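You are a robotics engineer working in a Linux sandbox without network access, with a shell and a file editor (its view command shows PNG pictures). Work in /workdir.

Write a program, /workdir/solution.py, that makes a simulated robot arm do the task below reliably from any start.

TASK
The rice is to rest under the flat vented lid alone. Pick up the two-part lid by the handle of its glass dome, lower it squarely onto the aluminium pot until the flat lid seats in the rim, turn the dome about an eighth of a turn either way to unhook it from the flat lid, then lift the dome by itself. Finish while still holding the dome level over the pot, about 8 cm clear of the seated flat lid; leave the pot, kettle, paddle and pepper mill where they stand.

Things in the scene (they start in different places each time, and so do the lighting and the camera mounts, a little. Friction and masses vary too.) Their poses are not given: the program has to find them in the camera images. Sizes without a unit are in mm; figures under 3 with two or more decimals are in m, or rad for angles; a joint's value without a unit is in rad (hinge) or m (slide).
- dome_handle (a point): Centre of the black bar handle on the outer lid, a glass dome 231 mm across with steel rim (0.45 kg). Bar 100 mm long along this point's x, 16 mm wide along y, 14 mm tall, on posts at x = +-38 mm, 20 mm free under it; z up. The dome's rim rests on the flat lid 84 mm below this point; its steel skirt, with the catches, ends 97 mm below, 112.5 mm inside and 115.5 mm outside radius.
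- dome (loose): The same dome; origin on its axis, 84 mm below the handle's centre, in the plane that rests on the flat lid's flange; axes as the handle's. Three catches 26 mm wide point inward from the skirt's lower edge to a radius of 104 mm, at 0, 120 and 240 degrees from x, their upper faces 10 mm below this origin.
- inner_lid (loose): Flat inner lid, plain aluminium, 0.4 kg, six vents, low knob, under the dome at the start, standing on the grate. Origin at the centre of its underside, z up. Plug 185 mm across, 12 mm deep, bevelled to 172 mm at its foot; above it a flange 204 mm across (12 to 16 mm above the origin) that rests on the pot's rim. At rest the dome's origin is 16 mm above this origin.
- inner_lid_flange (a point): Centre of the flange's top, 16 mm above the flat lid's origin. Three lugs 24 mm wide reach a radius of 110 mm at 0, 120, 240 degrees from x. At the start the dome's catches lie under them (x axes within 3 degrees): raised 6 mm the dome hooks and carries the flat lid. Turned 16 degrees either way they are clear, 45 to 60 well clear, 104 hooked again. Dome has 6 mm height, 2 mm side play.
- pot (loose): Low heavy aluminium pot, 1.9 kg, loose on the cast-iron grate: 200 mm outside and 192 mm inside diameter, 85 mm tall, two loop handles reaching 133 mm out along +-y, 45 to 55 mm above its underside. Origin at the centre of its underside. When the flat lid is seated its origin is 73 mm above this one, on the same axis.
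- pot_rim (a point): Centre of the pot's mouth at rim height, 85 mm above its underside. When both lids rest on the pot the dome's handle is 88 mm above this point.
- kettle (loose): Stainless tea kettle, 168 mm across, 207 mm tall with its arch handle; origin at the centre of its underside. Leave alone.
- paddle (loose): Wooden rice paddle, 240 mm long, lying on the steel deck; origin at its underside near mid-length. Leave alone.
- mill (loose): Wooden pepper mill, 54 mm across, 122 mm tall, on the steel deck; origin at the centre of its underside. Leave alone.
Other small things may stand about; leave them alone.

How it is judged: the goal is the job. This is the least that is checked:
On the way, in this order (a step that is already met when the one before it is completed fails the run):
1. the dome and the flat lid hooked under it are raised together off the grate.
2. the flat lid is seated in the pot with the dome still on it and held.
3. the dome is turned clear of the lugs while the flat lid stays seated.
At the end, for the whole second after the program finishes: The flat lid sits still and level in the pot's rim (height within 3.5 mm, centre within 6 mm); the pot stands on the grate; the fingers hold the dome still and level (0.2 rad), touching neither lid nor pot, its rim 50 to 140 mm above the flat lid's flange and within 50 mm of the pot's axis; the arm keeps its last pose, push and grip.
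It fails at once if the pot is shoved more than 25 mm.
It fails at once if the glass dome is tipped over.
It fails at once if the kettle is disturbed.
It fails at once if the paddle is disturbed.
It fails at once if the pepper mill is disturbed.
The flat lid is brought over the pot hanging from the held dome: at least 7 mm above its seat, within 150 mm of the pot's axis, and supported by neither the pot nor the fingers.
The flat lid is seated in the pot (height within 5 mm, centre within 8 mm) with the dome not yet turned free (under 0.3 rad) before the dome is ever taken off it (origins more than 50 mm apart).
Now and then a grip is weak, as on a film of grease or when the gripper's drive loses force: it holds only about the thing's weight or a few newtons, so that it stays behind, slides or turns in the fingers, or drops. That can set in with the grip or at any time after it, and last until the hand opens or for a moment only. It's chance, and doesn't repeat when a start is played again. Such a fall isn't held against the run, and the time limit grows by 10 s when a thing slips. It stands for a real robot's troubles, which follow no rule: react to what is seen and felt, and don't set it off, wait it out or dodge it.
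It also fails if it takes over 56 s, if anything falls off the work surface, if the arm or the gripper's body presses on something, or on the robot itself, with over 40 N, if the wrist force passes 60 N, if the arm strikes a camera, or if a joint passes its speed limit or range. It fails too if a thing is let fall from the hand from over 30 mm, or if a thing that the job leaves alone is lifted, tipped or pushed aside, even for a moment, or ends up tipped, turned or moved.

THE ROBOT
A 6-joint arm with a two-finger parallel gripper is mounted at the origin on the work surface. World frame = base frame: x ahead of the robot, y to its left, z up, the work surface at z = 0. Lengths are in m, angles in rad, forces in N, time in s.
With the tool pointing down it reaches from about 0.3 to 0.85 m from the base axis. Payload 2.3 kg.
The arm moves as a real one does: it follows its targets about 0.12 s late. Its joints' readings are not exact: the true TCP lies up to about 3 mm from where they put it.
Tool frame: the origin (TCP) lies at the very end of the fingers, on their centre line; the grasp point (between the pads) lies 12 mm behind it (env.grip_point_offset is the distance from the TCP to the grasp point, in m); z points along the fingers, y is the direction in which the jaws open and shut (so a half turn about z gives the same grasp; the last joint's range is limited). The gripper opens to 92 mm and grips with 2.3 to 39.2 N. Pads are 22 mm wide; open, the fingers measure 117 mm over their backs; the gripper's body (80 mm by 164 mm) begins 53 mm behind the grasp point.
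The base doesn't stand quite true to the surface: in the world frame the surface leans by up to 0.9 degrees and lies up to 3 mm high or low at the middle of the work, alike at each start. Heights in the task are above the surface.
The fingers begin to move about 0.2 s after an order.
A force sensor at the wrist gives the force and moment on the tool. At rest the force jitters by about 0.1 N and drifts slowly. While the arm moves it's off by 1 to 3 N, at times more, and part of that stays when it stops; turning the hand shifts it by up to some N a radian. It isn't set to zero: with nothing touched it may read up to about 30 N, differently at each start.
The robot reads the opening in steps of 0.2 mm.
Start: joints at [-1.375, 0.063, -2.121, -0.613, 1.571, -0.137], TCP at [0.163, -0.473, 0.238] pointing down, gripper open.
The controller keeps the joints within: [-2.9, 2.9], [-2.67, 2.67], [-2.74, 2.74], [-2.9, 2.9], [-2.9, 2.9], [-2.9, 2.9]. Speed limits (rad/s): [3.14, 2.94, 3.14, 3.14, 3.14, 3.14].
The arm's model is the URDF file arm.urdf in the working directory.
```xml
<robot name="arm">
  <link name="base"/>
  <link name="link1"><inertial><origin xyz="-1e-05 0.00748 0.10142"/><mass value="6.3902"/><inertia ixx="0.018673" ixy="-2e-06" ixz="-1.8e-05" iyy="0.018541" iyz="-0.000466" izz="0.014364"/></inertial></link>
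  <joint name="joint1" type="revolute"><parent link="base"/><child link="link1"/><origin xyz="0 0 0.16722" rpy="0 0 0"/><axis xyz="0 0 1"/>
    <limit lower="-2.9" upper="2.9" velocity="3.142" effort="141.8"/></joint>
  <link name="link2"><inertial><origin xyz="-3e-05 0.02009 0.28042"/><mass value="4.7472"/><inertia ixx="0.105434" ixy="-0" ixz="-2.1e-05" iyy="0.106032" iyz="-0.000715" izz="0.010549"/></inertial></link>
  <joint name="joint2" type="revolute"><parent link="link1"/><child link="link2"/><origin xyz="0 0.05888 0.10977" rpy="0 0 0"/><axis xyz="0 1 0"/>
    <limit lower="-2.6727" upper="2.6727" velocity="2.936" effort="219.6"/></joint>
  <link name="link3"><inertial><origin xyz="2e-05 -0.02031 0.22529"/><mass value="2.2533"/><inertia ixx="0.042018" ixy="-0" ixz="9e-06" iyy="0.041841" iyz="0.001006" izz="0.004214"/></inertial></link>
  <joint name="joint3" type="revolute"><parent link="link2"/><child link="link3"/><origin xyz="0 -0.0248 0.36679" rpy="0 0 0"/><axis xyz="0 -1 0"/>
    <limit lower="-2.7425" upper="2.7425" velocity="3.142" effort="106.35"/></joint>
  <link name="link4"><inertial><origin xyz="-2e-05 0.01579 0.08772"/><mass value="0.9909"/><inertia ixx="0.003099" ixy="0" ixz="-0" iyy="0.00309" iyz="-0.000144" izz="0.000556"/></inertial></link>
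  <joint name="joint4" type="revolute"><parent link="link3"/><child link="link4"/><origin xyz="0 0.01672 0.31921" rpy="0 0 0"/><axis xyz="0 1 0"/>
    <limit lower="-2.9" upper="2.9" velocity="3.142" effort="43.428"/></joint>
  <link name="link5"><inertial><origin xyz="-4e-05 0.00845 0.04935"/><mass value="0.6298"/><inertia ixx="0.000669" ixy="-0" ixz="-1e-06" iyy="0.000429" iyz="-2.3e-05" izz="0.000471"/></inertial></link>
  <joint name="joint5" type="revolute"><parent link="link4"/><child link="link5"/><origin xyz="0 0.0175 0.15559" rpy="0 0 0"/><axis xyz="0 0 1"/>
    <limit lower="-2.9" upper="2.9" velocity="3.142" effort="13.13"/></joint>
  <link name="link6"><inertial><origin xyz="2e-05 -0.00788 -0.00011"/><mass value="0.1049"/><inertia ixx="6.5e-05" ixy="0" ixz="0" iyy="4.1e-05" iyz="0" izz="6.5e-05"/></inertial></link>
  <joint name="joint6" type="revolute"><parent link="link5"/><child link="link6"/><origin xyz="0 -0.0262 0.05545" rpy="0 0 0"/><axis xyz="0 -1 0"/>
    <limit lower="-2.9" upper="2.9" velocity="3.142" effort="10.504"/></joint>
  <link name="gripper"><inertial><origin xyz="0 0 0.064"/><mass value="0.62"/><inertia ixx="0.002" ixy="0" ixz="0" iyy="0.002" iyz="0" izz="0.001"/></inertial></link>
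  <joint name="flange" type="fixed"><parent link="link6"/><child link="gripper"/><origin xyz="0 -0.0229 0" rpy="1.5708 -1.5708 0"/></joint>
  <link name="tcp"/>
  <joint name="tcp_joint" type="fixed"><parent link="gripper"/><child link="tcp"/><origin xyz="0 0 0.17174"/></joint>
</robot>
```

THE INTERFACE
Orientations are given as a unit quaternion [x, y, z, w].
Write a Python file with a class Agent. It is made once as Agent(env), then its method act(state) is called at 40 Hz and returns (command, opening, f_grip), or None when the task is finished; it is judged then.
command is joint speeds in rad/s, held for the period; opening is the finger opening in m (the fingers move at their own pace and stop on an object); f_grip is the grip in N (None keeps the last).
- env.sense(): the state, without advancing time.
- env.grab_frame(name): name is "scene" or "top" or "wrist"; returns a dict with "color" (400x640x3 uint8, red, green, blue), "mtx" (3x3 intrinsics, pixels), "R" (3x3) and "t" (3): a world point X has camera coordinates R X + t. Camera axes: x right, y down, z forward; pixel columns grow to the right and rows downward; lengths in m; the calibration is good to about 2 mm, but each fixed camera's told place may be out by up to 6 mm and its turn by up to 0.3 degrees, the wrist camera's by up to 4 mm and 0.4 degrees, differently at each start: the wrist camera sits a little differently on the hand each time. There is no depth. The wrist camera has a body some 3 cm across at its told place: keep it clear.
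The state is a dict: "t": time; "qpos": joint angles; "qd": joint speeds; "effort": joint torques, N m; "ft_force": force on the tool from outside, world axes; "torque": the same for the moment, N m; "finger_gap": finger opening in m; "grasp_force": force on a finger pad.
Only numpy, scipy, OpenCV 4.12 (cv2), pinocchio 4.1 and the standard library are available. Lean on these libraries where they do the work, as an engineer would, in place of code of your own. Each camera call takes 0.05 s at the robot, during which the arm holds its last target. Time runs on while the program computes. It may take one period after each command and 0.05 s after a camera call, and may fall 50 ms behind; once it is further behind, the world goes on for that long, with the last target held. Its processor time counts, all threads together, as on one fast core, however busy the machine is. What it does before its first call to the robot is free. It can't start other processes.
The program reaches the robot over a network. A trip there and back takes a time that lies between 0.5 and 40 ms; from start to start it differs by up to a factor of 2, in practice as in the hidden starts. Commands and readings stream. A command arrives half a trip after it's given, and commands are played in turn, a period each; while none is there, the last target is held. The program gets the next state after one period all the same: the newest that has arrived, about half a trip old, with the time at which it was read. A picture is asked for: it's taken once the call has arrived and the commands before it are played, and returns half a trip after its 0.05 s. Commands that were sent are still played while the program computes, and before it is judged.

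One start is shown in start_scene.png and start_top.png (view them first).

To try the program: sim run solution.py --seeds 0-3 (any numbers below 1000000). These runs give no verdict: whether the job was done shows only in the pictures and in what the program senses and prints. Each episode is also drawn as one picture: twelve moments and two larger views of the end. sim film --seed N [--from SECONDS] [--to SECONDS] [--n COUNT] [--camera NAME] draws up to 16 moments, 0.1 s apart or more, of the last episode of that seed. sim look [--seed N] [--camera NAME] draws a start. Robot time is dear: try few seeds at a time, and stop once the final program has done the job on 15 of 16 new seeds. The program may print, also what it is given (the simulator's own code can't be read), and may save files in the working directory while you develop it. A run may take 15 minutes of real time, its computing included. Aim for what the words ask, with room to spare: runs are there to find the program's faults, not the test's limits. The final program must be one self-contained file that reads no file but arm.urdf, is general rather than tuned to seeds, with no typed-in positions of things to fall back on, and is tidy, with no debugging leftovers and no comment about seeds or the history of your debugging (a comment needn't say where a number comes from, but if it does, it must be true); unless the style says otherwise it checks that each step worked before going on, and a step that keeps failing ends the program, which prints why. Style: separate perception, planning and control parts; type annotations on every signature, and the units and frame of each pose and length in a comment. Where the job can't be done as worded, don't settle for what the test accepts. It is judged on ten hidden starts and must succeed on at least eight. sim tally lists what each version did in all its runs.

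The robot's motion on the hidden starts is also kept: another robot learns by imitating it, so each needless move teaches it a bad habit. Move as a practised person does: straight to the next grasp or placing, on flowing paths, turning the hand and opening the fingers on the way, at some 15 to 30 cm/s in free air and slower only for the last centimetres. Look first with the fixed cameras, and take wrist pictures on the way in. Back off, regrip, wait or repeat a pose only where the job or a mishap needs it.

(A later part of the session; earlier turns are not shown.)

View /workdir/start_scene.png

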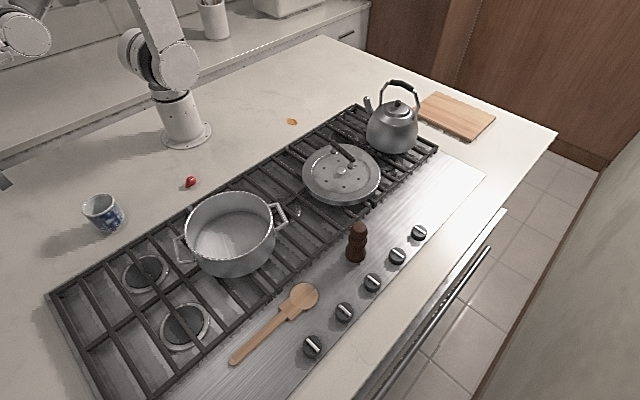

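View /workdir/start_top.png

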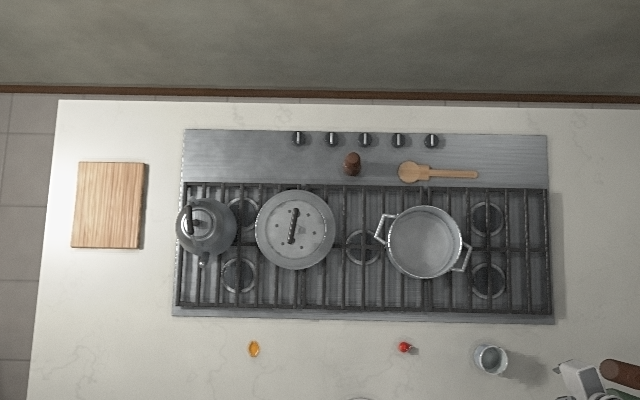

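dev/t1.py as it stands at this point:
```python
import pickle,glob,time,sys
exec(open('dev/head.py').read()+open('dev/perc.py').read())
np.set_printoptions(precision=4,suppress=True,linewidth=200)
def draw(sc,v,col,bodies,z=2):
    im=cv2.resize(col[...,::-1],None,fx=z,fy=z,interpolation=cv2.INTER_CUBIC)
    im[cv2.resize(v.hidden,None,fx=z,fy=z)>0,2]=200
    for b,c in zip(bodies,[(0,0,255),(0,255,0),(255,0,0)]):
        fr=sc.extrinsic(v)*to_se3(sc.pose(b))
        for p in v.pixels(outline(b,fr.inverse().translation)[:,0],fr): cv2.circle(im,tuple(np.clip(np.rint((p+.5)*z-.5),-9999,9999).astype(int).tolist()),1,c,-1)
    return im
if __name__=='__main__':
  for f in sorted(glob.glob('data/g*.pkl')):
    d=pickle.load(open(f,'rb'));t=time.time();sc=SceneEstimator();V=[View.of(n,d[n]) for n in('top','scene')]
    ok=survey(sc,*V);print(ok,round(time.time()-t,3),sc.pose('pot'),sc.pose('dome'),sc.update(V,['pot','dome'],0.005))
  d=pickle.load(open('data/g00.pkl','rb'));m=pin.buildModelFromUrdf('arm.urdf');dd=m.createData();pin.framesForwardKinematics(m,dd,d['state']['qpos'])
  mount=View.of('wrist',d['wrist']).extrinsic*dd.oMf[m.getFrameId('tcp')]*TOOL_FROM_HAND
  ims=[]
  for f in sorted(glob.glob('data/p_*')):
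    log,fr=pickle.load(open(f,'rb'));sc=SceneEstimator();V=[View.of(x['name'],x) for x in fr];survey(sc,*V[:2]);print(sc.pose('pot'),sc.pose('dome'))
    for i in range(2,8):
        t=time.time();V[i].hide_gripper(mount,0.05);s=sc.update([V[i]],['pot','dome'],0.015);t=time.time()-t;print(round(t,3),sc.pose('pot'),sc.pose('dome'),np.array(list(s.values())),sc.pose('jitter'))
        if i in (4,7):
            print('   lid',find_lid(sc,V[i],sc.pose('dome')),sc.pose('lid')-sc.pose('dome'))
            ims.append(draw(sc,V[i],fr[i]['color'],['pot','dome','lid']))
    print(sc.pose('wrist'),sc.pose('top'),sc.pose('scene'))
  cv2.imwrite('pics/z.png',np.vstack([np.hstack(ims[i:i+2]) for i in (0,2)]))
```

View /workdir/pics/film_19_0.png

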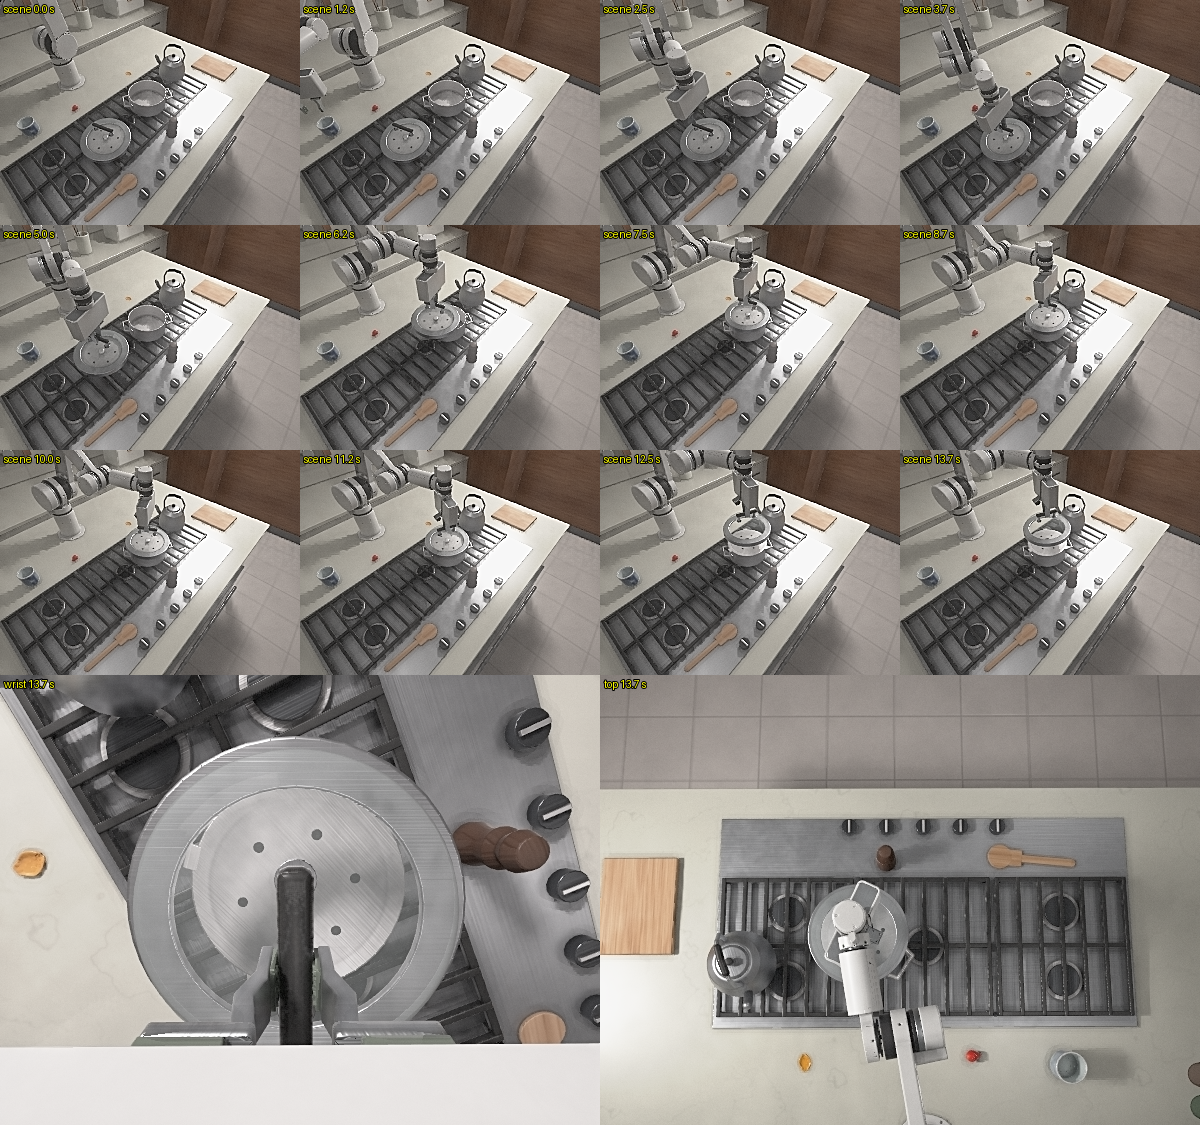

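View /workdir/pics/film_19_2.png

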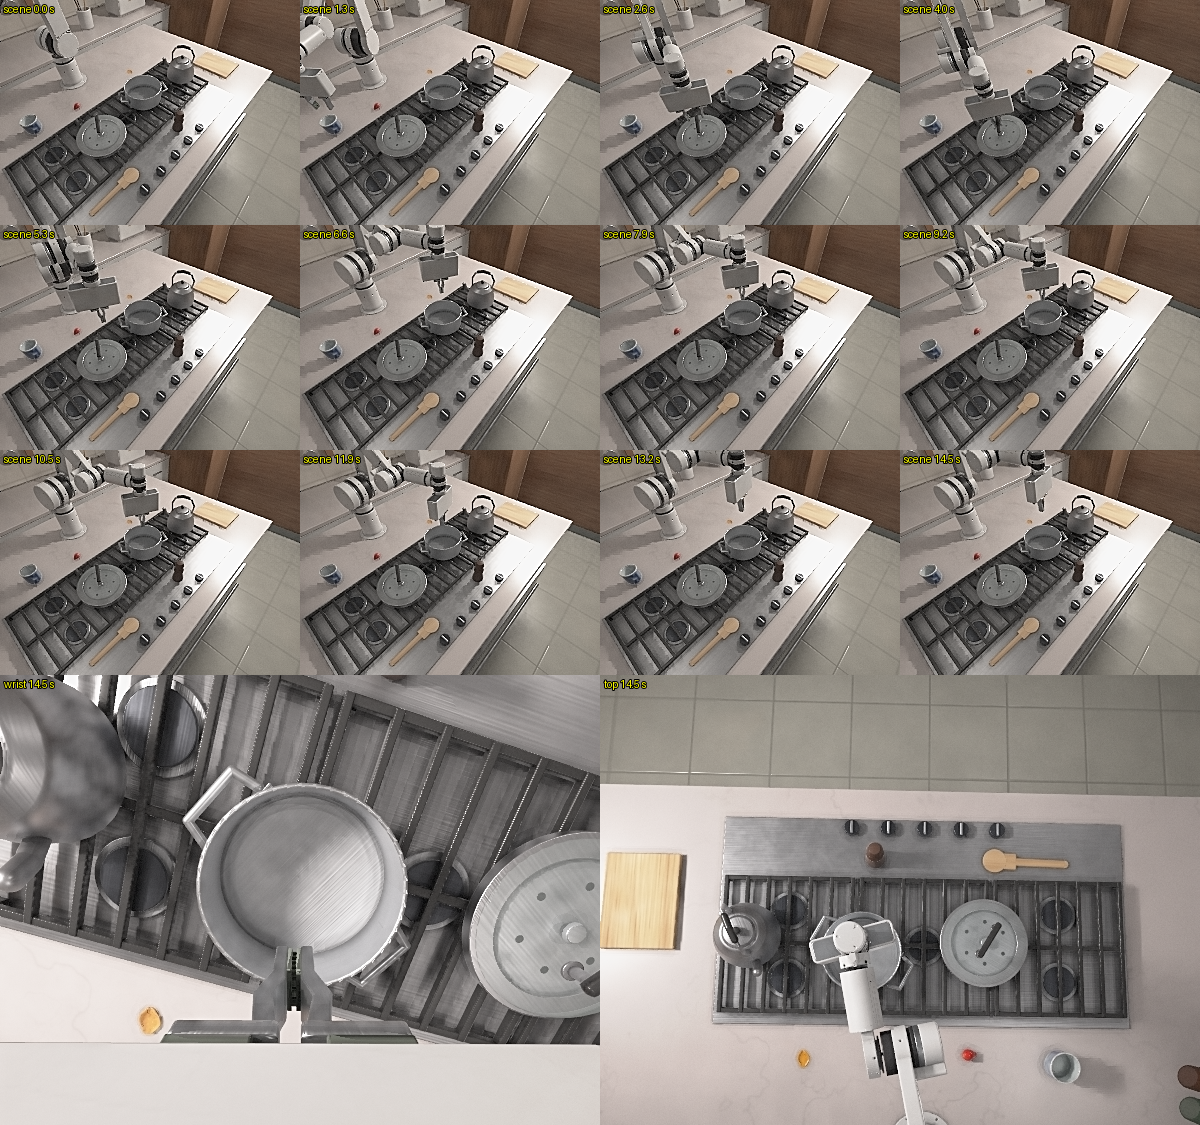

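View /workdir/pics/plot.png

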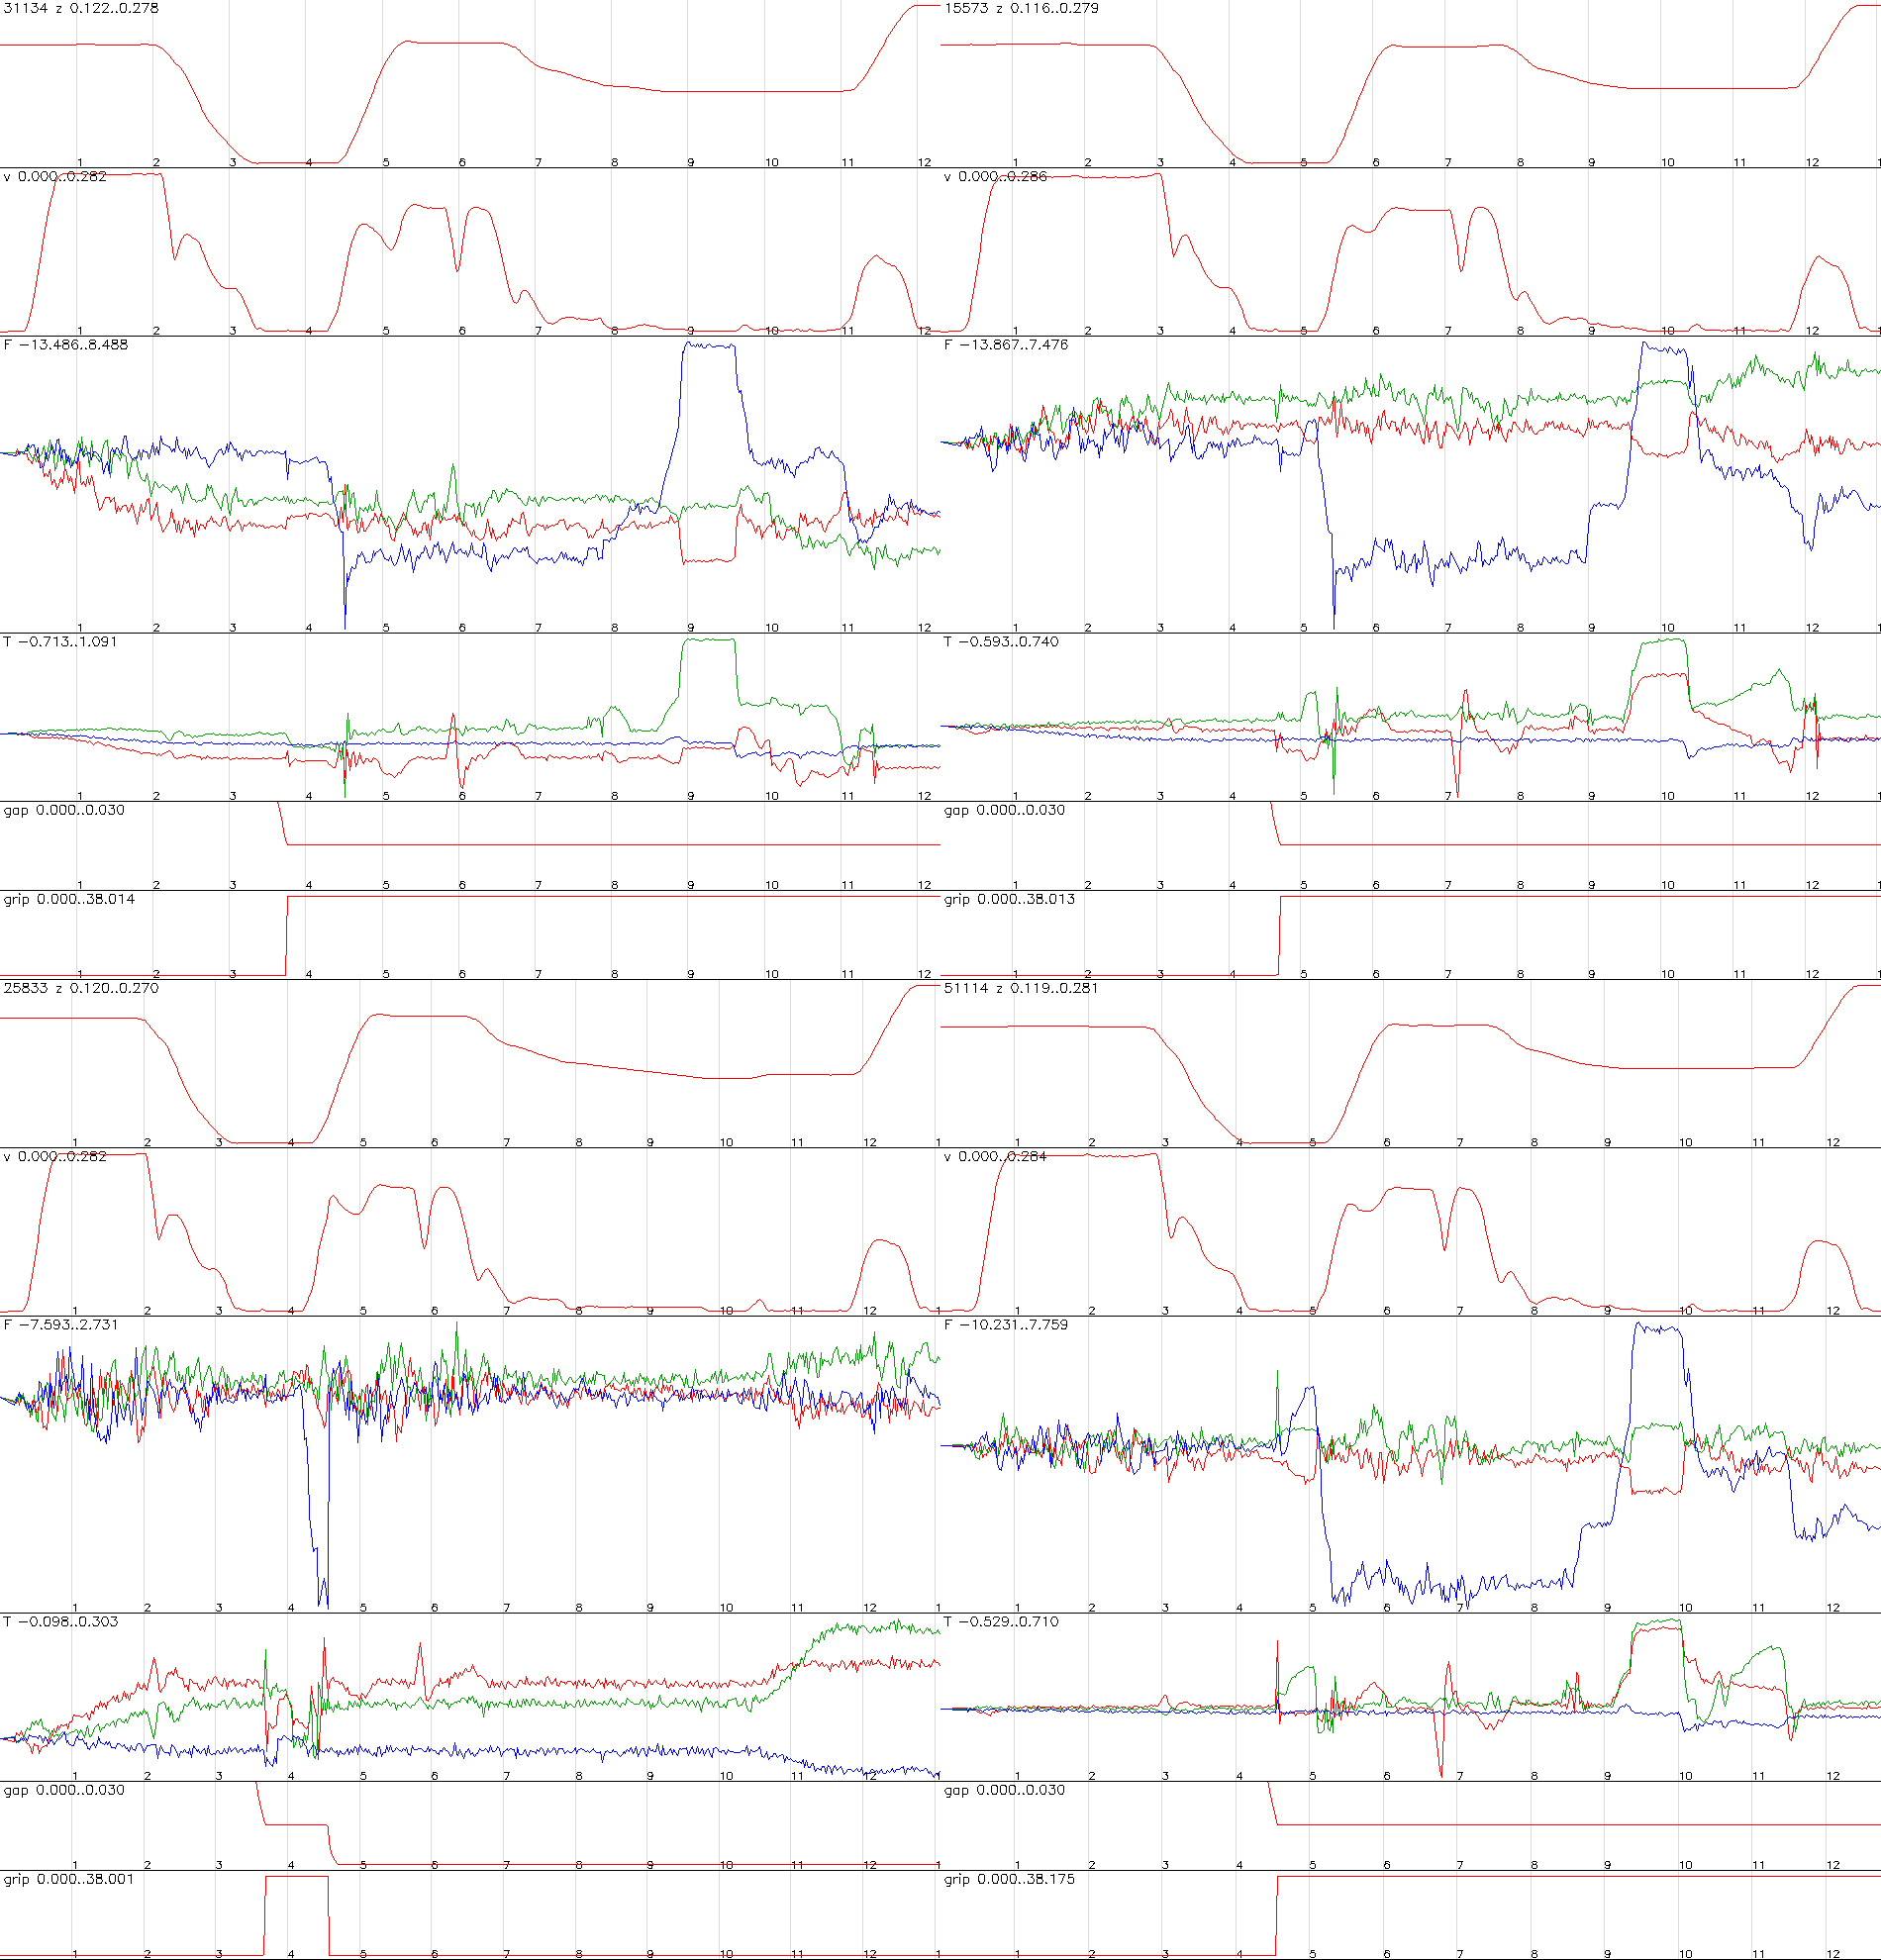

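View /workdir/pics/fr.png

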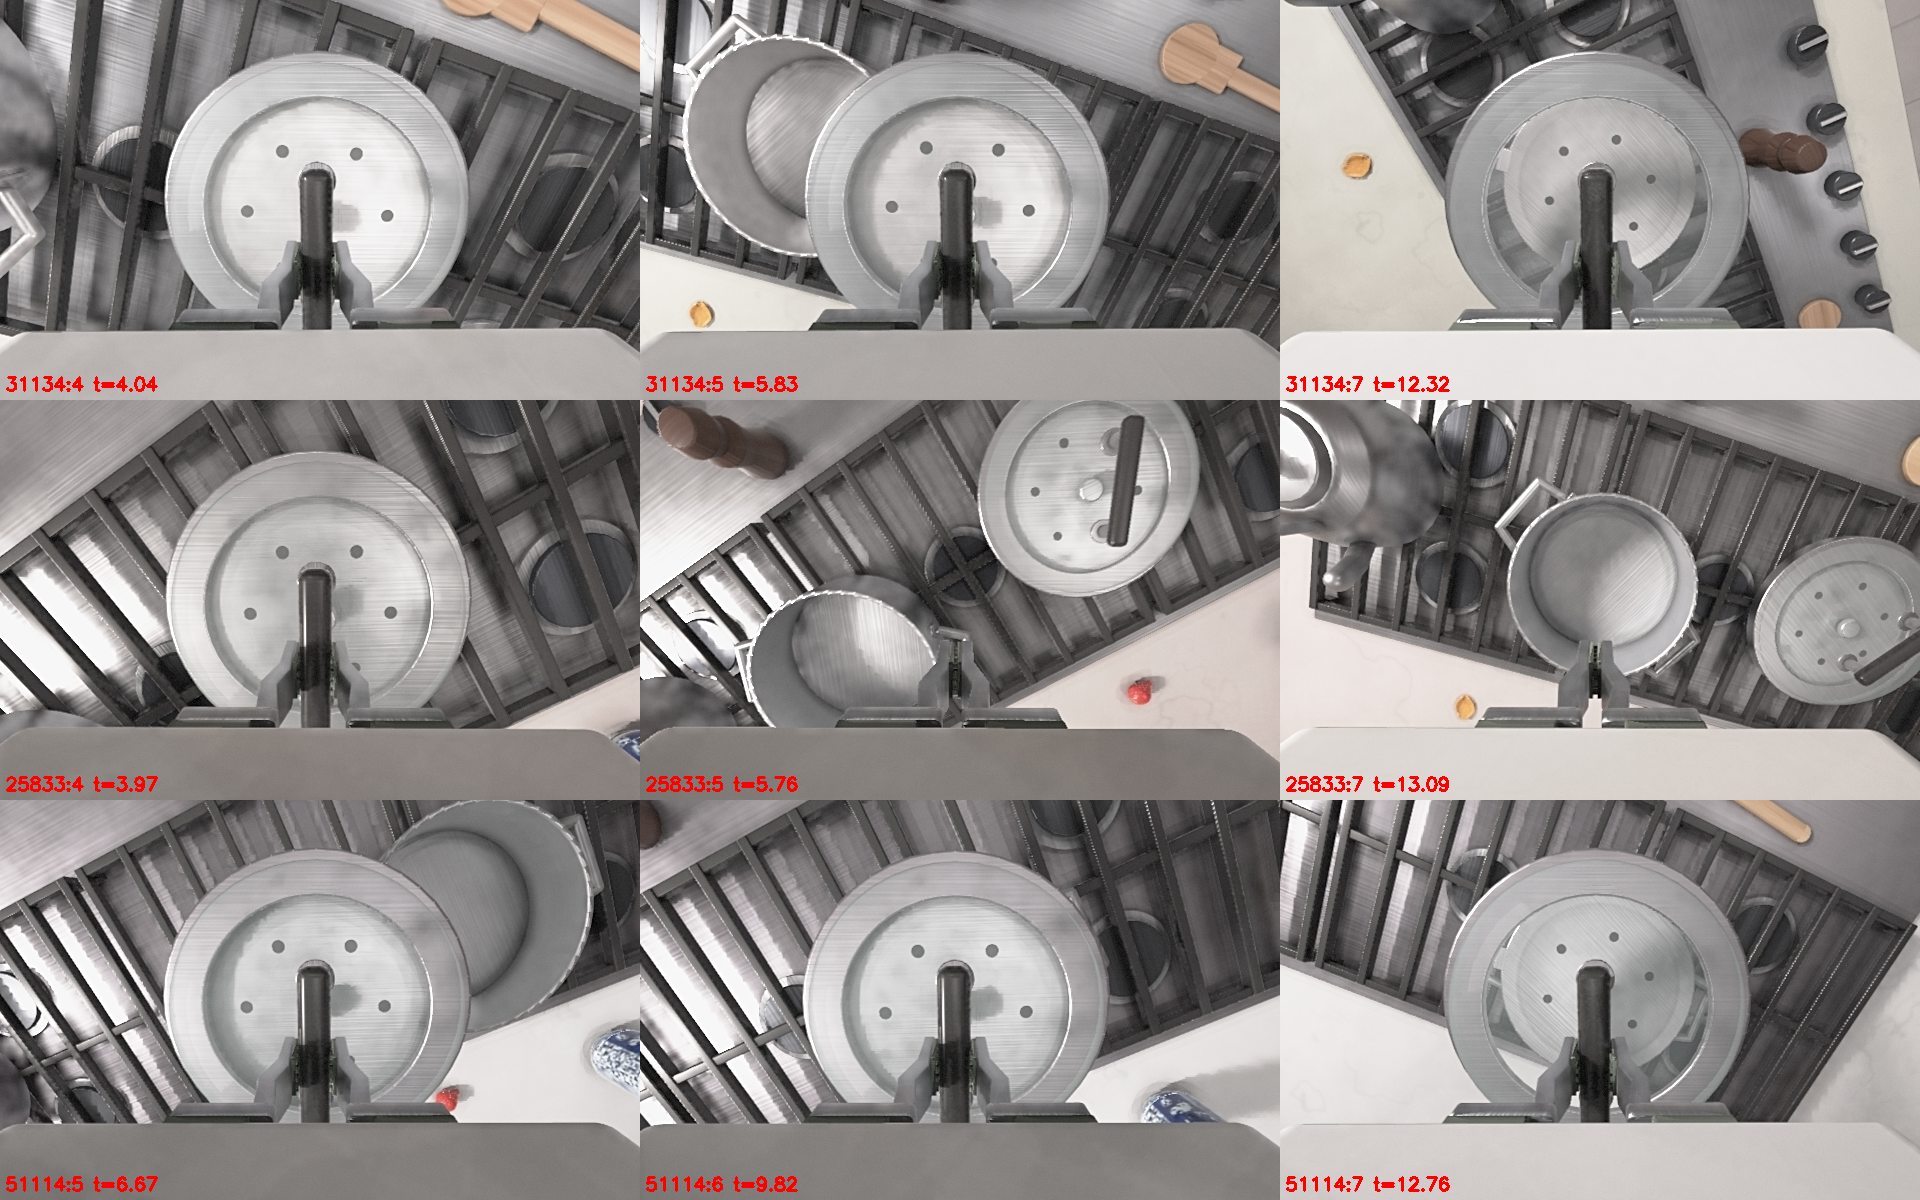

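```bash
cd /workdir; cat > dev/cal.py <<'E'
import pickle,glob,time,sys
exec(open('dev/head.py').read()+open('dev/perc.py').read())
from scipy.optimize import least_squares
from scipy.sparse import lil_matrix
np.set_printoptions(precision=4,suppress=True,linewidth=200)
mount=pin.SE3(pickle.load(open('data/r_31134.pkl','rb'))['mount'])
eps=[]
for f in sorted(glob.glob('data/p_*')): eps.append(pickle.load(open(f,'rb'))[1][:8])
for f in sorted(glob.glob('data/r_*')): fr=pickle.load(open(f,'rb'))['fr'];eps.append([fr[0],fr[1],fr[3],fr[4]])
G=['dr','dz','barL','barCz','barZ','barW','vc','vz','vr','po','pi','k1','k1top','k1sc']
sg=np.array([.0015,.003,.002,.003,.001,.002,.003,.004,.002,.001,.001,.02,.02,.02])
x0=[np.zeros(len(G))];sig=[sg];obs=[];n=len(G)
def new(v,s):
    global n
    x0.append(np.array(v,float));sig.append(np.array(s,float));n+=6;return slice(n-6,n)
info=[]
for e,fr in enumerate(eps):
    sc=SceneEstimator();V=[View.of(x['name'],x) for x in fr];survey(sc,*V[:2]);M=[]
    for i,v in enumerate(V):
        if i>=2:
            v.hide_gripper(mount,fr[i]['st']['finger_gap'])
            if len(V)==4 and i==3: continue
            sc.update([v],['pot','dome'],0.012)
            if i>=4 or len(V)==4: find_lid(sc,v,sc.pose('dome')-[0,0,.002,0,0,0])
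        for b in ['pot','dome']+(['lid'] if (i>=4 or (len(V)==4 and i==2)) else []):
            f=sc.extrinsic(v)*to_se3(sc.pose(b));ed=outline(b,f.inverse().translation);px,nm=project_edge(v,ed,f);seen=v.shows(px)&~sc._covered(v,b,px)
            J,miss,q=sc._match(v,b,0,2.0)
            if len(miss)==0: continue
            ok=q>0.3;idx=np.nonzero(seen)[0][ok];M.append((i,b,idx,ed[idx,0],px[idx]+nm[idx]*miss[ok,None],nm[idx]))
    S={k:new(np.zeros(6),np.repeat(sc.CAMERA_SIGMA[k],3)) for k in('top','scene','wrist')}
    for b in('pot','dome','lid'): S[b]=new(sc.pose(b),[.05,.05,.05,.02,.02,.1])
    Jt={i:new(np.zeros(6),np.repeat([.0005,.001],3)) for i in range(2,len(V))}
    info.append(S)
    for i,b,idx,P,q,nm in M: obs.append((V[i],b,idx,P,q,nm,S[V[i].camera],S[b],Jt.get(i)))
x0=np.concatenate(x0);sig=np.concatenate(sig)
def res1(x,o):
    v,b,idx,P,q,nm,c,bs,j=o;g=dict(zip(G,x));P=P.copy();rad=P*[1,1,0];rad/=np.linalg.norm(rad,axis=1,keepdims=True)+1e-9
    if b=='dome':
        r=idx<72;P[r]+=rad[r]*g['dr']+UP*g['dz'];bar=~r;end=bar&((idx-72)%15>=12);fl=bar&~end
        P[end,0]+=np.sign(P[end,0])*g['barL'];P[end,2]+=np.sign(P[end,2]-BAR_Z)*g['barCz'];P[fl,1:]+=(P[fl,1:]-[0,BAR_Z])/.008*g['barW'];P[bar,2]+=g['barZ']
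    elif b=='pot': P+=rad*np.where(idx<60,g['po'],g['pi'])[:,None]
    else:
        a=(idx//6)*np.pi/3+np.pi/2;cdir=np.c_[np.cos(a),np.sin(a),a*0];d=(P-cdir*VENT_CIRCLE)*[1,1,0]/VENT_RADIUS;P+=cdir*g['vc']+d*g['vr']+UP*g['vz']
    er=x[c]+(x[j] if j else 0);f=pin.SE3(pin.exp3(er[3:]),er[:3])*v.extrinsic*to_se3(x[bs]);L=P@f.rotation.T+f.translation;u=L[:,:2]/L[:,2:]
    u=u*(1+g[{'wrist':'k1','top':'k1top','scene':'k1sc'}[v.camera]]*(u**2).sum(1,keepdims=True))
    return (((u*v.mtx[0,0]+v.mtx[:2,2])-q)*nm).sum(1)
def res(x):
    r=np.concatenate([res1(x,o) for o in obs])/0.5;r=np.sign(r)*np.sqrt(np.log1p(r*r))*.8
    t=[(x[S['dome']][3:5]-x[S[k]][3:5])/.001 for S in info for k in('pot','lid')]+[(x[S['dome']][2:3]-x[S['lid']][2:3])/.0002 for S in info]
    return np.concatenate([r,(x-x0)/sig]+t)
x=x0.copy()
for it in range(8):
    rows=[];R=[]
    H=np.diag(1/sig**2);gr=-(x-x0)/sig**2
    for o in obs:
        ids=np.r_[0:len(G),o[6],o[7]];ids=np.r_[ids,o[8]] if o[8] else ids;r=res1(x,o);J=np.zeros((len(r),len(ids)))
        for k,i in enumerate(ids): y=x.copy();y[i]+=1e-6;J[:,k]=(res1(y,o)-r)/1e-6
        w=1/(1+(r/.5)**2)/.6**2;H[np.ix_(ids,ids)]+=(J.T*w)@J;gr[ids]-=(J.T*w)@r
    for S in info:
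        for k,a in [('pot',3),('pot',4),('lid',3),('lid',4),('lid',2)]:
            h=np.zeros(n);h[S['dome'].start+a]=1;h[S[k].start+a]=-1;h/=(.0003 if a==2 else .001);H+=np.outer(h,h);gr-=h*(h@x)
    x+=np.linalg.solve(H,gr)
sd=np.sqrt(np.diag(np.linalg.inv(H)))
for k,a,b in zip(G,x,sd): print(k,round(a*1000,2),round(b*1000,2))
for S in info: print(x[S['wrist']],x[S['dome']],x[S['pot']][2]-x[S['dome']][2],x[S['lid']]-x[S['dome']])
for cam in('top','scene','wrist'):
  for b in('pot','dome','lid'):
    r=[res1(x,o) for o in obs if o[1]==b and o[0].camera==cam]
    if r: r=np.concatenate(r);print(cam,b,np.median(r).round(2),np.median(abs(r)).round(2))
E
OMP_NUM_THREADS=1 python dev/cal.py; python - <<'E'
import pickle,numpy as np
np.set_printoptions(precision=2,suppress=True,linewidth=200)
L=pickle.load(open('/workdir/data/r_15573.pkl','rb'))['log']
for st,c,h,o in L[::2]:
    if st['t']>7.8: print(round(st['t'],2),round(c[2]*1000,1),(h-c)[:3]*1000,(h-c)[3:]*1000,st['ft_force'],st['torque'],st['finger_gap'])
E
```

```text
dr -0.31 0.13
dz 1.97 0.93
barL -0.25 0.12
barCz -2.06 0.41
barZ -0.07 0.92
barW -0.2 0.03
vc 0.24 0.11
vz -2.29 1.07
vr -0.03 0.03
po 0.02 0.13
pi -0.33 0.13
k1 0.07 0.85
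k1top 14.64 12.64
k1sc 4.91 5.47
[-0.0006  0.0023  0.0007 -0.0056 -0.0057  0.0012] [ 0.5121  0.2076  0.0445 -0.0076  0.0071 -0.1254] 0.0724339975518167 [-0.0004 -0.0003  0.0001 -0.      0.      0.018 ]
[-0.0004  0.0036  0.0024 -0.0017 -0.0032  0.0018] [ 0.5206 -0.1595  0.0485 -0.0041  0.0098 -0.5445] 0.06549919360836545 [-0.0002 -0.0006 -0.     -0.      0.      0.0074]
[ 0.0006  0.0019  0.0021 -0.0013 -0.009  -0.0038] [ 0.5401 -0.1468  0.0507 -0.0034  0.0111  0.3102] 0.06633903713182782 [ 0.     -0.0007 -0.0001 -0.     -0.     -0.0375]
[-0.0002  0.0003  0.     -0.002  -0.0013  0.0024] [ 0.5093  0.2099  0.0448 -0.0053  0.0108 -0.1257] 0.07094178615059202 [-0.0004 -0.0001  0.      0.     -0.      0.0186]
[ 0.0005 -0.      0.0018 -0.0014  0.0023  0.0012] [ 0.5184 -0.1548  0.0489 -0.0012  0.0112 -0.549 ] 0.06491462238416168 [-0.0002 -0.0006 -0.     -0.      0.      0.0105]
[ 0.0002  0.0007  0.0015 -0.     -0.0028 -0.0026] [ 0.5391 -0.1453  0.0505  0.0008  0.0122  0.3083] 0.06707455092656016 [-0.0001 -0.0006 -0.     -0.     -0.     -0.0355]
[-0.0003 -0.0001  0.0003 -0.0037  0.0005  0.0013] [ 0.468   0.1577  0.0476 -0.0009  0.0102 -0.4147] 0.07110772566458601 [ 0.0001 -0.0005 -0.     -0.      0.      0.0044]
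top pot -0.14 0.15
top dome 0.03 0.18
scene pot -0.21 0.24
scene dome -0.16 0.2
wrist pot 0.31 0.41
wrist dome 0.01 0.2
wrist lid -0.0 0.08
7.83 231.7 [ 0.18 11.82  5.27] [ 0.93  0.55 -1.31] [  2.01  -7.2  -12.3 ] [-0.16  0.14 -0.09] 0.01575
7.88 228.8 [0.11 7.41 7.08] [ 0.61  0.34 -1.5 ] [  2.6   -8.03 -13.52] [-0.15  0.14 -0.09] 0.01575
7.92 225.6 [0.33 3.89 8.59] [-0.02 -0.78 -1.39] [  2.43  -8.54 -13.26] [-0.15  0.14 -0.08] 0.01575
7.97 222.7 [0.8  1.54 9.61] [-0.73 -2.1  -1.03] [  3.16  -7.96 -12.97] [-0.15  0.09 -0.1 ] 0.01575
8.03 220.1 [1.13 0.44 9.6 ] [-1.07 -2.89 -0.46] [  2.8   -6.98 -12.92] [-0.08  0.04 -0.09] 0.01575
8.07 217.4 [0.98 0.27 8.96] [-0.67 -2.2   0.17] [  2.42  -7.21 -13.08] [-0.05  0.06 -0.09] 0.01575
8.12 215.1 [0.54 0.48 7.72] [ 0.12 -0.66  0.67] [  3.41  -7.25 -13.78] [ 0.04  0.11 -0.08] 0.01575
8.18 213.4 [0.12 0.71 6.13] [0.76 0.54 0.93] [  2.56  -7.2  -13.75] [ 0.02  0.14 -0.08] 0.01575
8.22 212.1 [-0.    0.78  4.66] [0.92 0.9  1.06] [  2.44  -7.19 -13.98] [ 0.03  0.1  -0.09] 0.01575
8.28 211.0 [0.02 0.76 3.61] [0.9  0.87 1.11] [  2.33  -7.2  -13.93] [ 0.02  0.1  -0.1 ] 0.01575
8.32 209.9 [0.12 0.68 3.12] [0.71 0.74 1.14] [  2.62  -7.04 -13.92] [ 0.02  0.1  -0.09] 0.01575
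8.38 208.8 [0.3  0.49 3.16] [0.29 0.11 1.01] [  2.64  -7.27 -13.34] [ 0.03  0.09 -0.09] 0.01575
8.43 207.7 [0.53 0.24 3.54] [-0.26 -0.9   0.81] [  2.83  -7.47 -13.61] [ 0.01  0.09 -0.1 ] 0.01575
8.47 206.6 [0.71 0.   4.01] [-0.82 -1.91  0.56] [  3.06  -7.32 -13.8 ] [ 0.01  0.08 -0.08] 0.01575
8.53 205.5 [ 0.77 -0.11  4.25] [-1.14 -2.38  0.48] [  2.76  -7.26 -13.62] [ 0.01  0.09 -0.09] 0.01575
8.57 204.4 [ 0.76 -0.2   4.32] [-1.23 -2.52  0.3 ] [  2.99  -7.37 -13.64] [ 0.01  0.08 -0.1 ] 0.01575
8.62 203.3 [ 0.65 -0.2   4.18] [-1.07 -2.25  0.19] [  3.18  -7.22 -13.55] [ 0.02  0.11 -0.09] 0.01575
8.68 202.2 [ 0.57 -0.19  4.02] [-0.92 -1.92  0.14] [  2.68  -7.35 -13.86] [ 0.02  0.1  -0.09] 0.01575
8.72 201.1 [ 0.49 -0.2   3.86] [-0.8  -1.61  0.09] [  2.98  -7.25 -13.76] [ 0.02  0.1  -0.1 ] 0.01575
8.78 200.0 [ 0.51 -0.21  3.83] [-0.82 -1.63  0.12] [  2.61  -7.06 -12.91] [ 0.02  0.11 -0.09] 0.01575
8.82 198.9 [ 0.54 -0.19  3.83] [-0.81 -1.67  0.13] [  2.48  -7.13 -12.81] [ 0.11  0.17 -0.08] 0.01575
8.88 197.8 [ 0.48 -0.2   3.75] [-0.66 -1.42  0.09] [  2.39  -7.14 -13.35] [ 0.09  0.19 -0.09] 0.01575
8.93 196.7 [ 0.42 -0.16  3.65] [-0.52 -1.17  0.11] [  2.04  -6.94 -13.75] [ 0.09  0.18 -0.1 ] 0.01575
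8.97 195.8 [ 0.45 -0.18  3.46] [-0.66 -1.3   0.12] [  2.77  -7.59 -12.1 ] [ 0.09  0.14 -0.09] 0.01575
9.03 195.4 [ 0.76 -0.4   3.21] [-1.47 -2.45  0.09] [ 2.73 -7.5  -9.88] [-0.01  0.14 -0.1 ] 0.01575
9.07 195.0 [ 1.09 -0.61  3.06] [-2.04 -3.59 -0.  ] [ 2.82 -7.58 -9.43] [-0.03  0.06 -0.1 ] 0.01575
9.12 194.6 [ 1.11 -0.64  2.75] [-2.01 -3.49 -0.01] [ 2.66 -7.15 -9.42] [-0.    0.06 -0.08] 0.01575
9.18 194.2 [ 1.   -0.58  2.46] [-1.72 -3.   -0.03] [ 3.15 -7.32 -9.52] [ 0.01  0.08 -0.09] 0.01575
9.22 193.8 [ 0.87 -0.5   2.28] [-1.51 -2.67 -0.03] [ 3.27 -7.15 -9.45] [ 0.01  0.09 -0.09] 0.01575
9.28 193.4 [ 0.77 -0.46  2.19] [-1.43 -2.46 -0.04] [ 2.82 -7.06 -9.57] [ 0.02  0.09 -0.1 ] 0.01575
9.32 193.0 [ 0.71 -0.42  2.15] [-1.38 -2.36 -0.02] [ 2.68 -7.16 -9.39] [ 0.    0.08 -0.08] 0.01575
9.38 192.6 [ 0.68 -0.4   2.14] [-1.37 -2.27  0.  ] [ 2.65 -7.8  -9.42] [ 0.03  0.07 -0.08] 0.01575
9.43 192.2 [ 0.65 -0.4   2.09] [-1.3  -2.2  -0.01] [ 2.7  -7.02 -9.63] [ 0.01  0.07 -0.1 ] 0.01575
9.47 191.8 [ 0.62 -0.37  2.02] [-1.25 -2.02 -0.01] [ 3.03 -7.43 -9.21] [-0.02  0.03 -0.09] 0.01575
9.53 191.4 [ 0.67 -0.43  2.07] [-1.35 -2.23 -0.02] [ 2.92 -7.62 -7.75] [ 0.07  0.16 -0.09] 0.01575
9.57 191.0 [ 0.83 -0.48  2.24] [-1.58 -2.73  0.01] [ 2.85 -7.42 -6.09] [ 0.14  0.27 -0.07] 0.01575
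9.62 190.7 [ 1.08 -0.59  2.5 ] [-1.97 -3.6  -0.02] [ 1.88 -6.77 -2.8 ] [ 0.33  0.47 -0.09] 0.01575
9.68 190.7 [ 1.32 -0.74  2.52] [-2.43 -4.57 -0.08] [ 1.72 -6.23 -0.94] [ 0.38  0.58 -0.09] 0.01575
9.72 190.7 [ 1.52 -0.81  2.49] [-2.87 -5.27  0.03] [ 1.38 -6.42  1.32] [ 0.43  0.67 -0.09] 0.01575
9.78 190.7 [ 1.64 -0.89  2.47] [-3.11 -5.71 -0.01] [ 0.8  -5.98  2.7 ] [ 0.46  0.69 -0.1 ] 0.01575
9.82 190.7 [ 1.7  -0.95  2.5 ] [-3.24 -5.94 -0.05] [ 0.81 -6.08  2.27] [ 0.46  0.7  -0.09] 0.01575
9.88 190.7 [ 1.7  -0.93  2.49] [-3.22 -5.94 -0.02] [ 0.9  -5.88  2.2 ] [ 0.47  0.71 -0.1 ] 0.01575
9.93 190.7 [ 1.71 -0.93  2.49] [-3.23 -5.93 -0.02] [ 0.75 -5.99  2.21] [ 0.46  0.72 -0.1 ] 0.01575
9.97 190.7 [ 1.7  -0.93  2.49] [-3.2  -5.94 -0.  ] [ 0.83 -5.84  2.02] [ 0.47  0.74 -0.1 ] 0.01575
10.03 190.7 [ 1.7  -0.93  2.48] [-3.21 -5.93  0.02] [ 0.69 -6.02  1.99] [ 0.48  0.73 -0.1 ] 0.01575
10.07 190.7 [ 1.72 -0.95  2.52] [-3.28 -6.   -0.03] [ 0.78 -6.09  2.09] [ 0.47  0.74 -0.1 ] 0.01575
10.12 190.7 [ 1.69 -0.94  2.48] [-3.23 -5.93 -0.12] [ 0.71 -5.84  2.29] [ 0.47  0.73 -0.08] 0.01575
10.24 190.9 [ 1.69 -0.93  2.22] [-3.24 -5.93 -1.29] [ 0.81 -5.94  2.16] [ 0.48  0.74 -0.1 ] 0.01575
10.29 191.7 [ 1.7  -0.93  1.49] [-3.34 -5.97 -5.77] [ 0.99 -6.01  2.  ] [ 0.48  0.72 -0.09] 0.01575
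10.34 192.6 [ 1.68 -0.96  0.54] [ -3.49  -6.06 -14.69] [ 1.09 -5.97  1.93] [ 0.47  0.69 -0.14] 0.01575
10.39 193.4 [ 1.61 -0.99 -0.22] [ -3.76  -6.01 -28.19] [ 3.33 -7.2  -0.8 ] [ 0.27  0.26 -0.25] 0.01575
10.44 193.6 [ 1.27 -0.89 -0.48] [ -3.64  -5.13 -44.67] [ 3.98 -7.62  0.87] [ 0.18  0.14 -0.23] 0.01575
10.49 193.7 [ 0.69 -0.61 -0.48] [ -2.99  -3.28 -63.18] [ 3.74 -7.61 -2.55] [ 0.16  0.17 -0.21] 0.01575
10.54 193.6 [ 0.08 -0.34 -0.48] [ -2.33  -1.43 -82.1 ] [ 2.9  -7.41 -5.71] [ 0.16  0.19 -0.17] 0.01575
10.59 193.6 [-0.27 -0.16 -0.47] [ -2.23  -0.62 -99.63] [ 3.23 -7.03 -5.82] [ 0.14  0.2  -0.16] 0.01575
10.64 193.6 [-0.43 -0.15 -0.48] [  -2.46   -0.41 -114.22] [ 2.94 -7.47 -5.38] [ 0.11  0.2  -0.17] 0.01575
10.69 193.6 [-0.51 -0.12 -0.48] [  -2.6    -0.34 -124.14] [ 2.72 -7.49 -5.74] [ 0.09  0.2  -0.17] 0.01575
10.74 193.6 [-0.58 -0.08 -0.48] [  -2.63   -0.16 -129.62] [ 2.91 -6.57 -6.41] [ 0.07  0.19 -0.15] 0.01575
10.79 193.6 [-0.62 -0.02 -0.49] [  -2.62   -0.04 -132.32] [ 2.47 -5.87 -6.61] [ 0.06  0.19 -0.15] 0.01575
10.84 193.6 [-0.68  0.03 -0.46] [  -2.66    0.01 -133.62] [ 2.04 -5.92 -6.6 ] [ 0.06  0.2  -0.14] 0.01575
10.89 193.6 [-0.74  0.04 -0.43] [  -2.64    0.03 -134.29] [ 2.45 -5.93 -7.57] [ 0.05  0.21 -0.14] 0.01575
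10.94 193.6 [-0.84  0.04 -0.49] [  -2.6     0.28 -134.65] [ 2.64 -5.32 -6.68] [ 0.04  0.23 -0.13] 0.01575
10.99 193.6 [-0.87  0.03 -0.46] [  -2.66    0.3  -134.82] [ 2.69 -6.42 -7.29] [ 0.01  0.23 -0.12] 0.01575
11.04 193.6 [-0.89  0.   -0.46] [  -2.71    0.3  -134.89] [ 1.59 -6.4  -6.82] [-0.    0.26 -0.12] 0.01575
11.09 193.6 [-0.88  0.01 -0.45] [  -2.79    0.32 -134.83] [ 1.56 -6.28 -7.06] [-0.01  0.26 -0.15] 0.01575
11.14 193.6 [-0.87 -0.02 -0.45] [  -2.82    0.31 -133.65] [ 2.17 -5.28 -7.64] [-0.02  0.28 -0.14] 0.01575
11.19 193.6 [-0.87 -0.03 -0.46] [  -2.78    0.38 -129.24] [ 1.45 -4.98 -6.78] [-0.04  0.3  -0.14] 0.01575
11.24 193.6 [-0.85 -0.02 -0.45] [  -2.69    0.39 -120.46] [ 1.67 -4.41 -7.  ] [-0.04  0.3  -0.15] 0.01575
11.29 193.6 [-0.83 -0.06 -0.44] [  -2.7     0.54 -107.35] [ 1.48 -5.08 -7.03] [-0.12  0.36 -0.14] 0.01575
11.34 193.6 [-0.79 -0.05 -0.43] [ -2.35   0.52 -90.72] [ 1.19 -4.39 -6.96] [-0.09  0.35 -0.14] 0.01575
11.39 193.6 [-0.68 -0.   -0.38] [ -2.04   0.39 -71.88] [ 1.74 -5.13 -7.41] [-0.07  0.37 -0.13] 0.01575
11.44 193.6 [-0.62 -0.01 -0.34] [ -1.76   0.36 -52.79] [ 1.2  -5.53 -7.15] [-0.08  0.35 -0.13] 0.01575
11.49 193.6 [-0.56  0.04 -0.34] [ -1.48   0.4  -35.04] [ 1.29 -4.96 -7.17] [-0.09  0.37 -0.11] 0.01575
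11.54 193.6 [-0.52  0.05 -0.32] [ -1.3    0.41 -20.55] [ 0.59 -5.11 -6.82] [-0.14  0.4  -0.14] 0.01575
11.59 193.7 [-0.53  0.03 -0.39] [ -1.17   0.69 -10.69] [ 0.34 -5.39 -7.32] [-0.21  0.43 -0.14] 0.01575
11.64 194.0 [-0.53 -0.04 -0.77] [-0.98  0.87 -5.23] [ 0.5  -5.82 -7.77] [-0.28  0.49 -0.16] 0.01575
11.69 194.9 [-0.4  -0.11 -1.55] [-0.75  0.65 -2.53] [ 0.37 -5.63 -8.15] [-0.26  0.43 -0.15] 0.01575
11.74 196.6 [-0.28 -0.1  -3.1 ] [-0.43  0.65 -1.16] [ 0.84 -5.8  -8.15] [-0.25  0.39 -0.14] 0.01575
11.79 199.1 [-0.32 -0.07 -5.6 ] [ 0.09  1.55 -0.57] [ 0.83 -6.03 -9.06] [-0.35  0.32 -0.13] 0.01575
11.84 202.6 [-0.5   0.08 -8.71] [ 1.15  2.86 -0.2 ] [ 0.95 -6.38 -9.67] [-0.26  0.15 -0.07] 0.01575
11.89 207.1 [ -0.6    0.3  -11.76] [ 2.27  3.67 -0.11] [ 1.14 -5.23 -9.87] [-0.16  0.16 -0.08] 0.01575
11.94 212.2 [ -0.66   0.33 -14.37] [ 2.49  4.02 -0.13] [  1.41  -5.82 -10.1 ] [-0.15  0.14 -0.11] 0.01575
11.99 218.0 [ -0.58   0.31 -16.25] [ 2.37  3.63 -0.07] [  1.65  -6.58 -12.28] [ 0.07  0.24 -0.07] 0.01575
12.04 224.0 [ -0.53   0.49 -17.54] [2.96 3.13 0.01] [  2.14  -4.74 -12.11] [ 0.19  0.15 -0.09] 0.01575
12.09 230.1 [ -0.42   0.43 -18.06] [2.53 2.32 0.03] [  2.23  -4.79 -12.87] [ 0.19  0.13 -0.07] 0.01575
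12.14 236.1 [ -0.25   0.33 -18.01] [ 1.98  1.23 -0.  ] [  0.68  -3.74 -10.7 ] [ 0.29  0.28 -0.09] 0.01575
12.19 242.2 [  0.18   0.05 -17.34] [ 0.71 -0.79  0.02] [ 0.93 -3.99 -8.95] [ 0.06  0.08 -0.08] 0.01575
12.24 248.3 [  0.54  -0.12 -16.66] [-0.18 -2.32  0.1 ] [ 1.4  -4.86 -8.89] [-0.05  0.08 -0.08] 0.01575
12.29 254.3 [  0.69  -0.26 -16.2 ] [-0.61 -3.13 -0.03] [ 1.85 -5.33 -9.23] [-0.07  0.09 -0.08] 0.01575
12.34 260.0 [  0.72  -0.24 -15.72] [-0.73 -3.42  0.02] [ 2.12 -5.74 -9.87] [-0.06  0.07 -0.09] 0.01575
12.39 265.2 [  0.68  -0.21 -14.85] [-0.71 -3.4   0.03] [ 2.09 -5.58 -9.59] [-0.06  0.09 -0.09] 0.01575
12.44 269.6 [  0.67  -0.21 -13.33] [-0.77 -3.51  0.  ] [ 1.78 -5.56 -9.32] [-0.06  0.11 -0.09] 0.01575
12.49 273.1 [  0.73  -0.23 -11.11] [-0.96 -3.9   0.04] [ 0.83 -5.15 -8.72] [-0.06  0.09 -0.08] 0.01575
12.54 275.7 [ 0.88 -0.29 -8.28] [-1.42 -4.74  0.09] [ 1.02 -5.11 -8.86] [-0.07  0.09 -0.1 ] 0.01575
12.59 277.3 [ 1.02 -0.4  -5.35] [-1.82 -5.46  0.04] [ 1.93 -4.34 -8.99] [-0.06  0.08 -0.1 ] 0.01575
12.64 278.2 [ 1.1  -0.44 -2.69] [-2.02 -5.87  0.01] [ 1.47 -5.22 -8.71] [-0.07  0.07 -0.07] 0.01575
12.69 278.6 [ 1.07 -0.44 -0.69] [-1.93 -5.68  0.  ] [ 1.16 -5.02 -8.41] [-0.07  0.07 -0.08] 0.01575
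12.74 278.6 [ 0.91 -0.41  0.41] [-1.64 -4.67  0.02] [ 1.19 -5.58 -8.73] [-0.07  0.07 -0.09] 0.01575
12.79 278.6 [ 0.64 -0.31  0.58] [-1.03 -3.15  0.  ] [ 1.25 -5.11 -9.18] [-0.07  0.08 -0.08] 0.01575
12.84 278.6 [ 0.36 -0.16  0.31] [-0.36 -1.73  0.06] [ 1.6  -4.95 -9.67] [-0.04  0.08 -0.09] 0.01575
12.89 278.6 [ 0.2  -0.09  0.17] [-0.12 -0.99  0.06] [ 1.59 -5.22 -9.78] [-0.06  0.09 -0.09] 0.01575
12.94 278.6 [ 0.15 -0.09  0.11] [-0.06 -0.73  0.05] [ 1.56 -5.21 -9.59] [-0.06  0.09 -0.1 ] 0.01575
12.99 278.6 [ 0.13 -0.08  0.09] [-0.07 -0.64  0.07] [ 1.65 -5.09 -9.52] [-0.06  0.08 -0.08] 0.01575
13.04 278.6 [ 0.1  -0.09  0.07] [-0.02 -0.55  0.04] [ 1.46 -5.11 -9.58] [-0.06  0.08 -0.08] 0.01575
```

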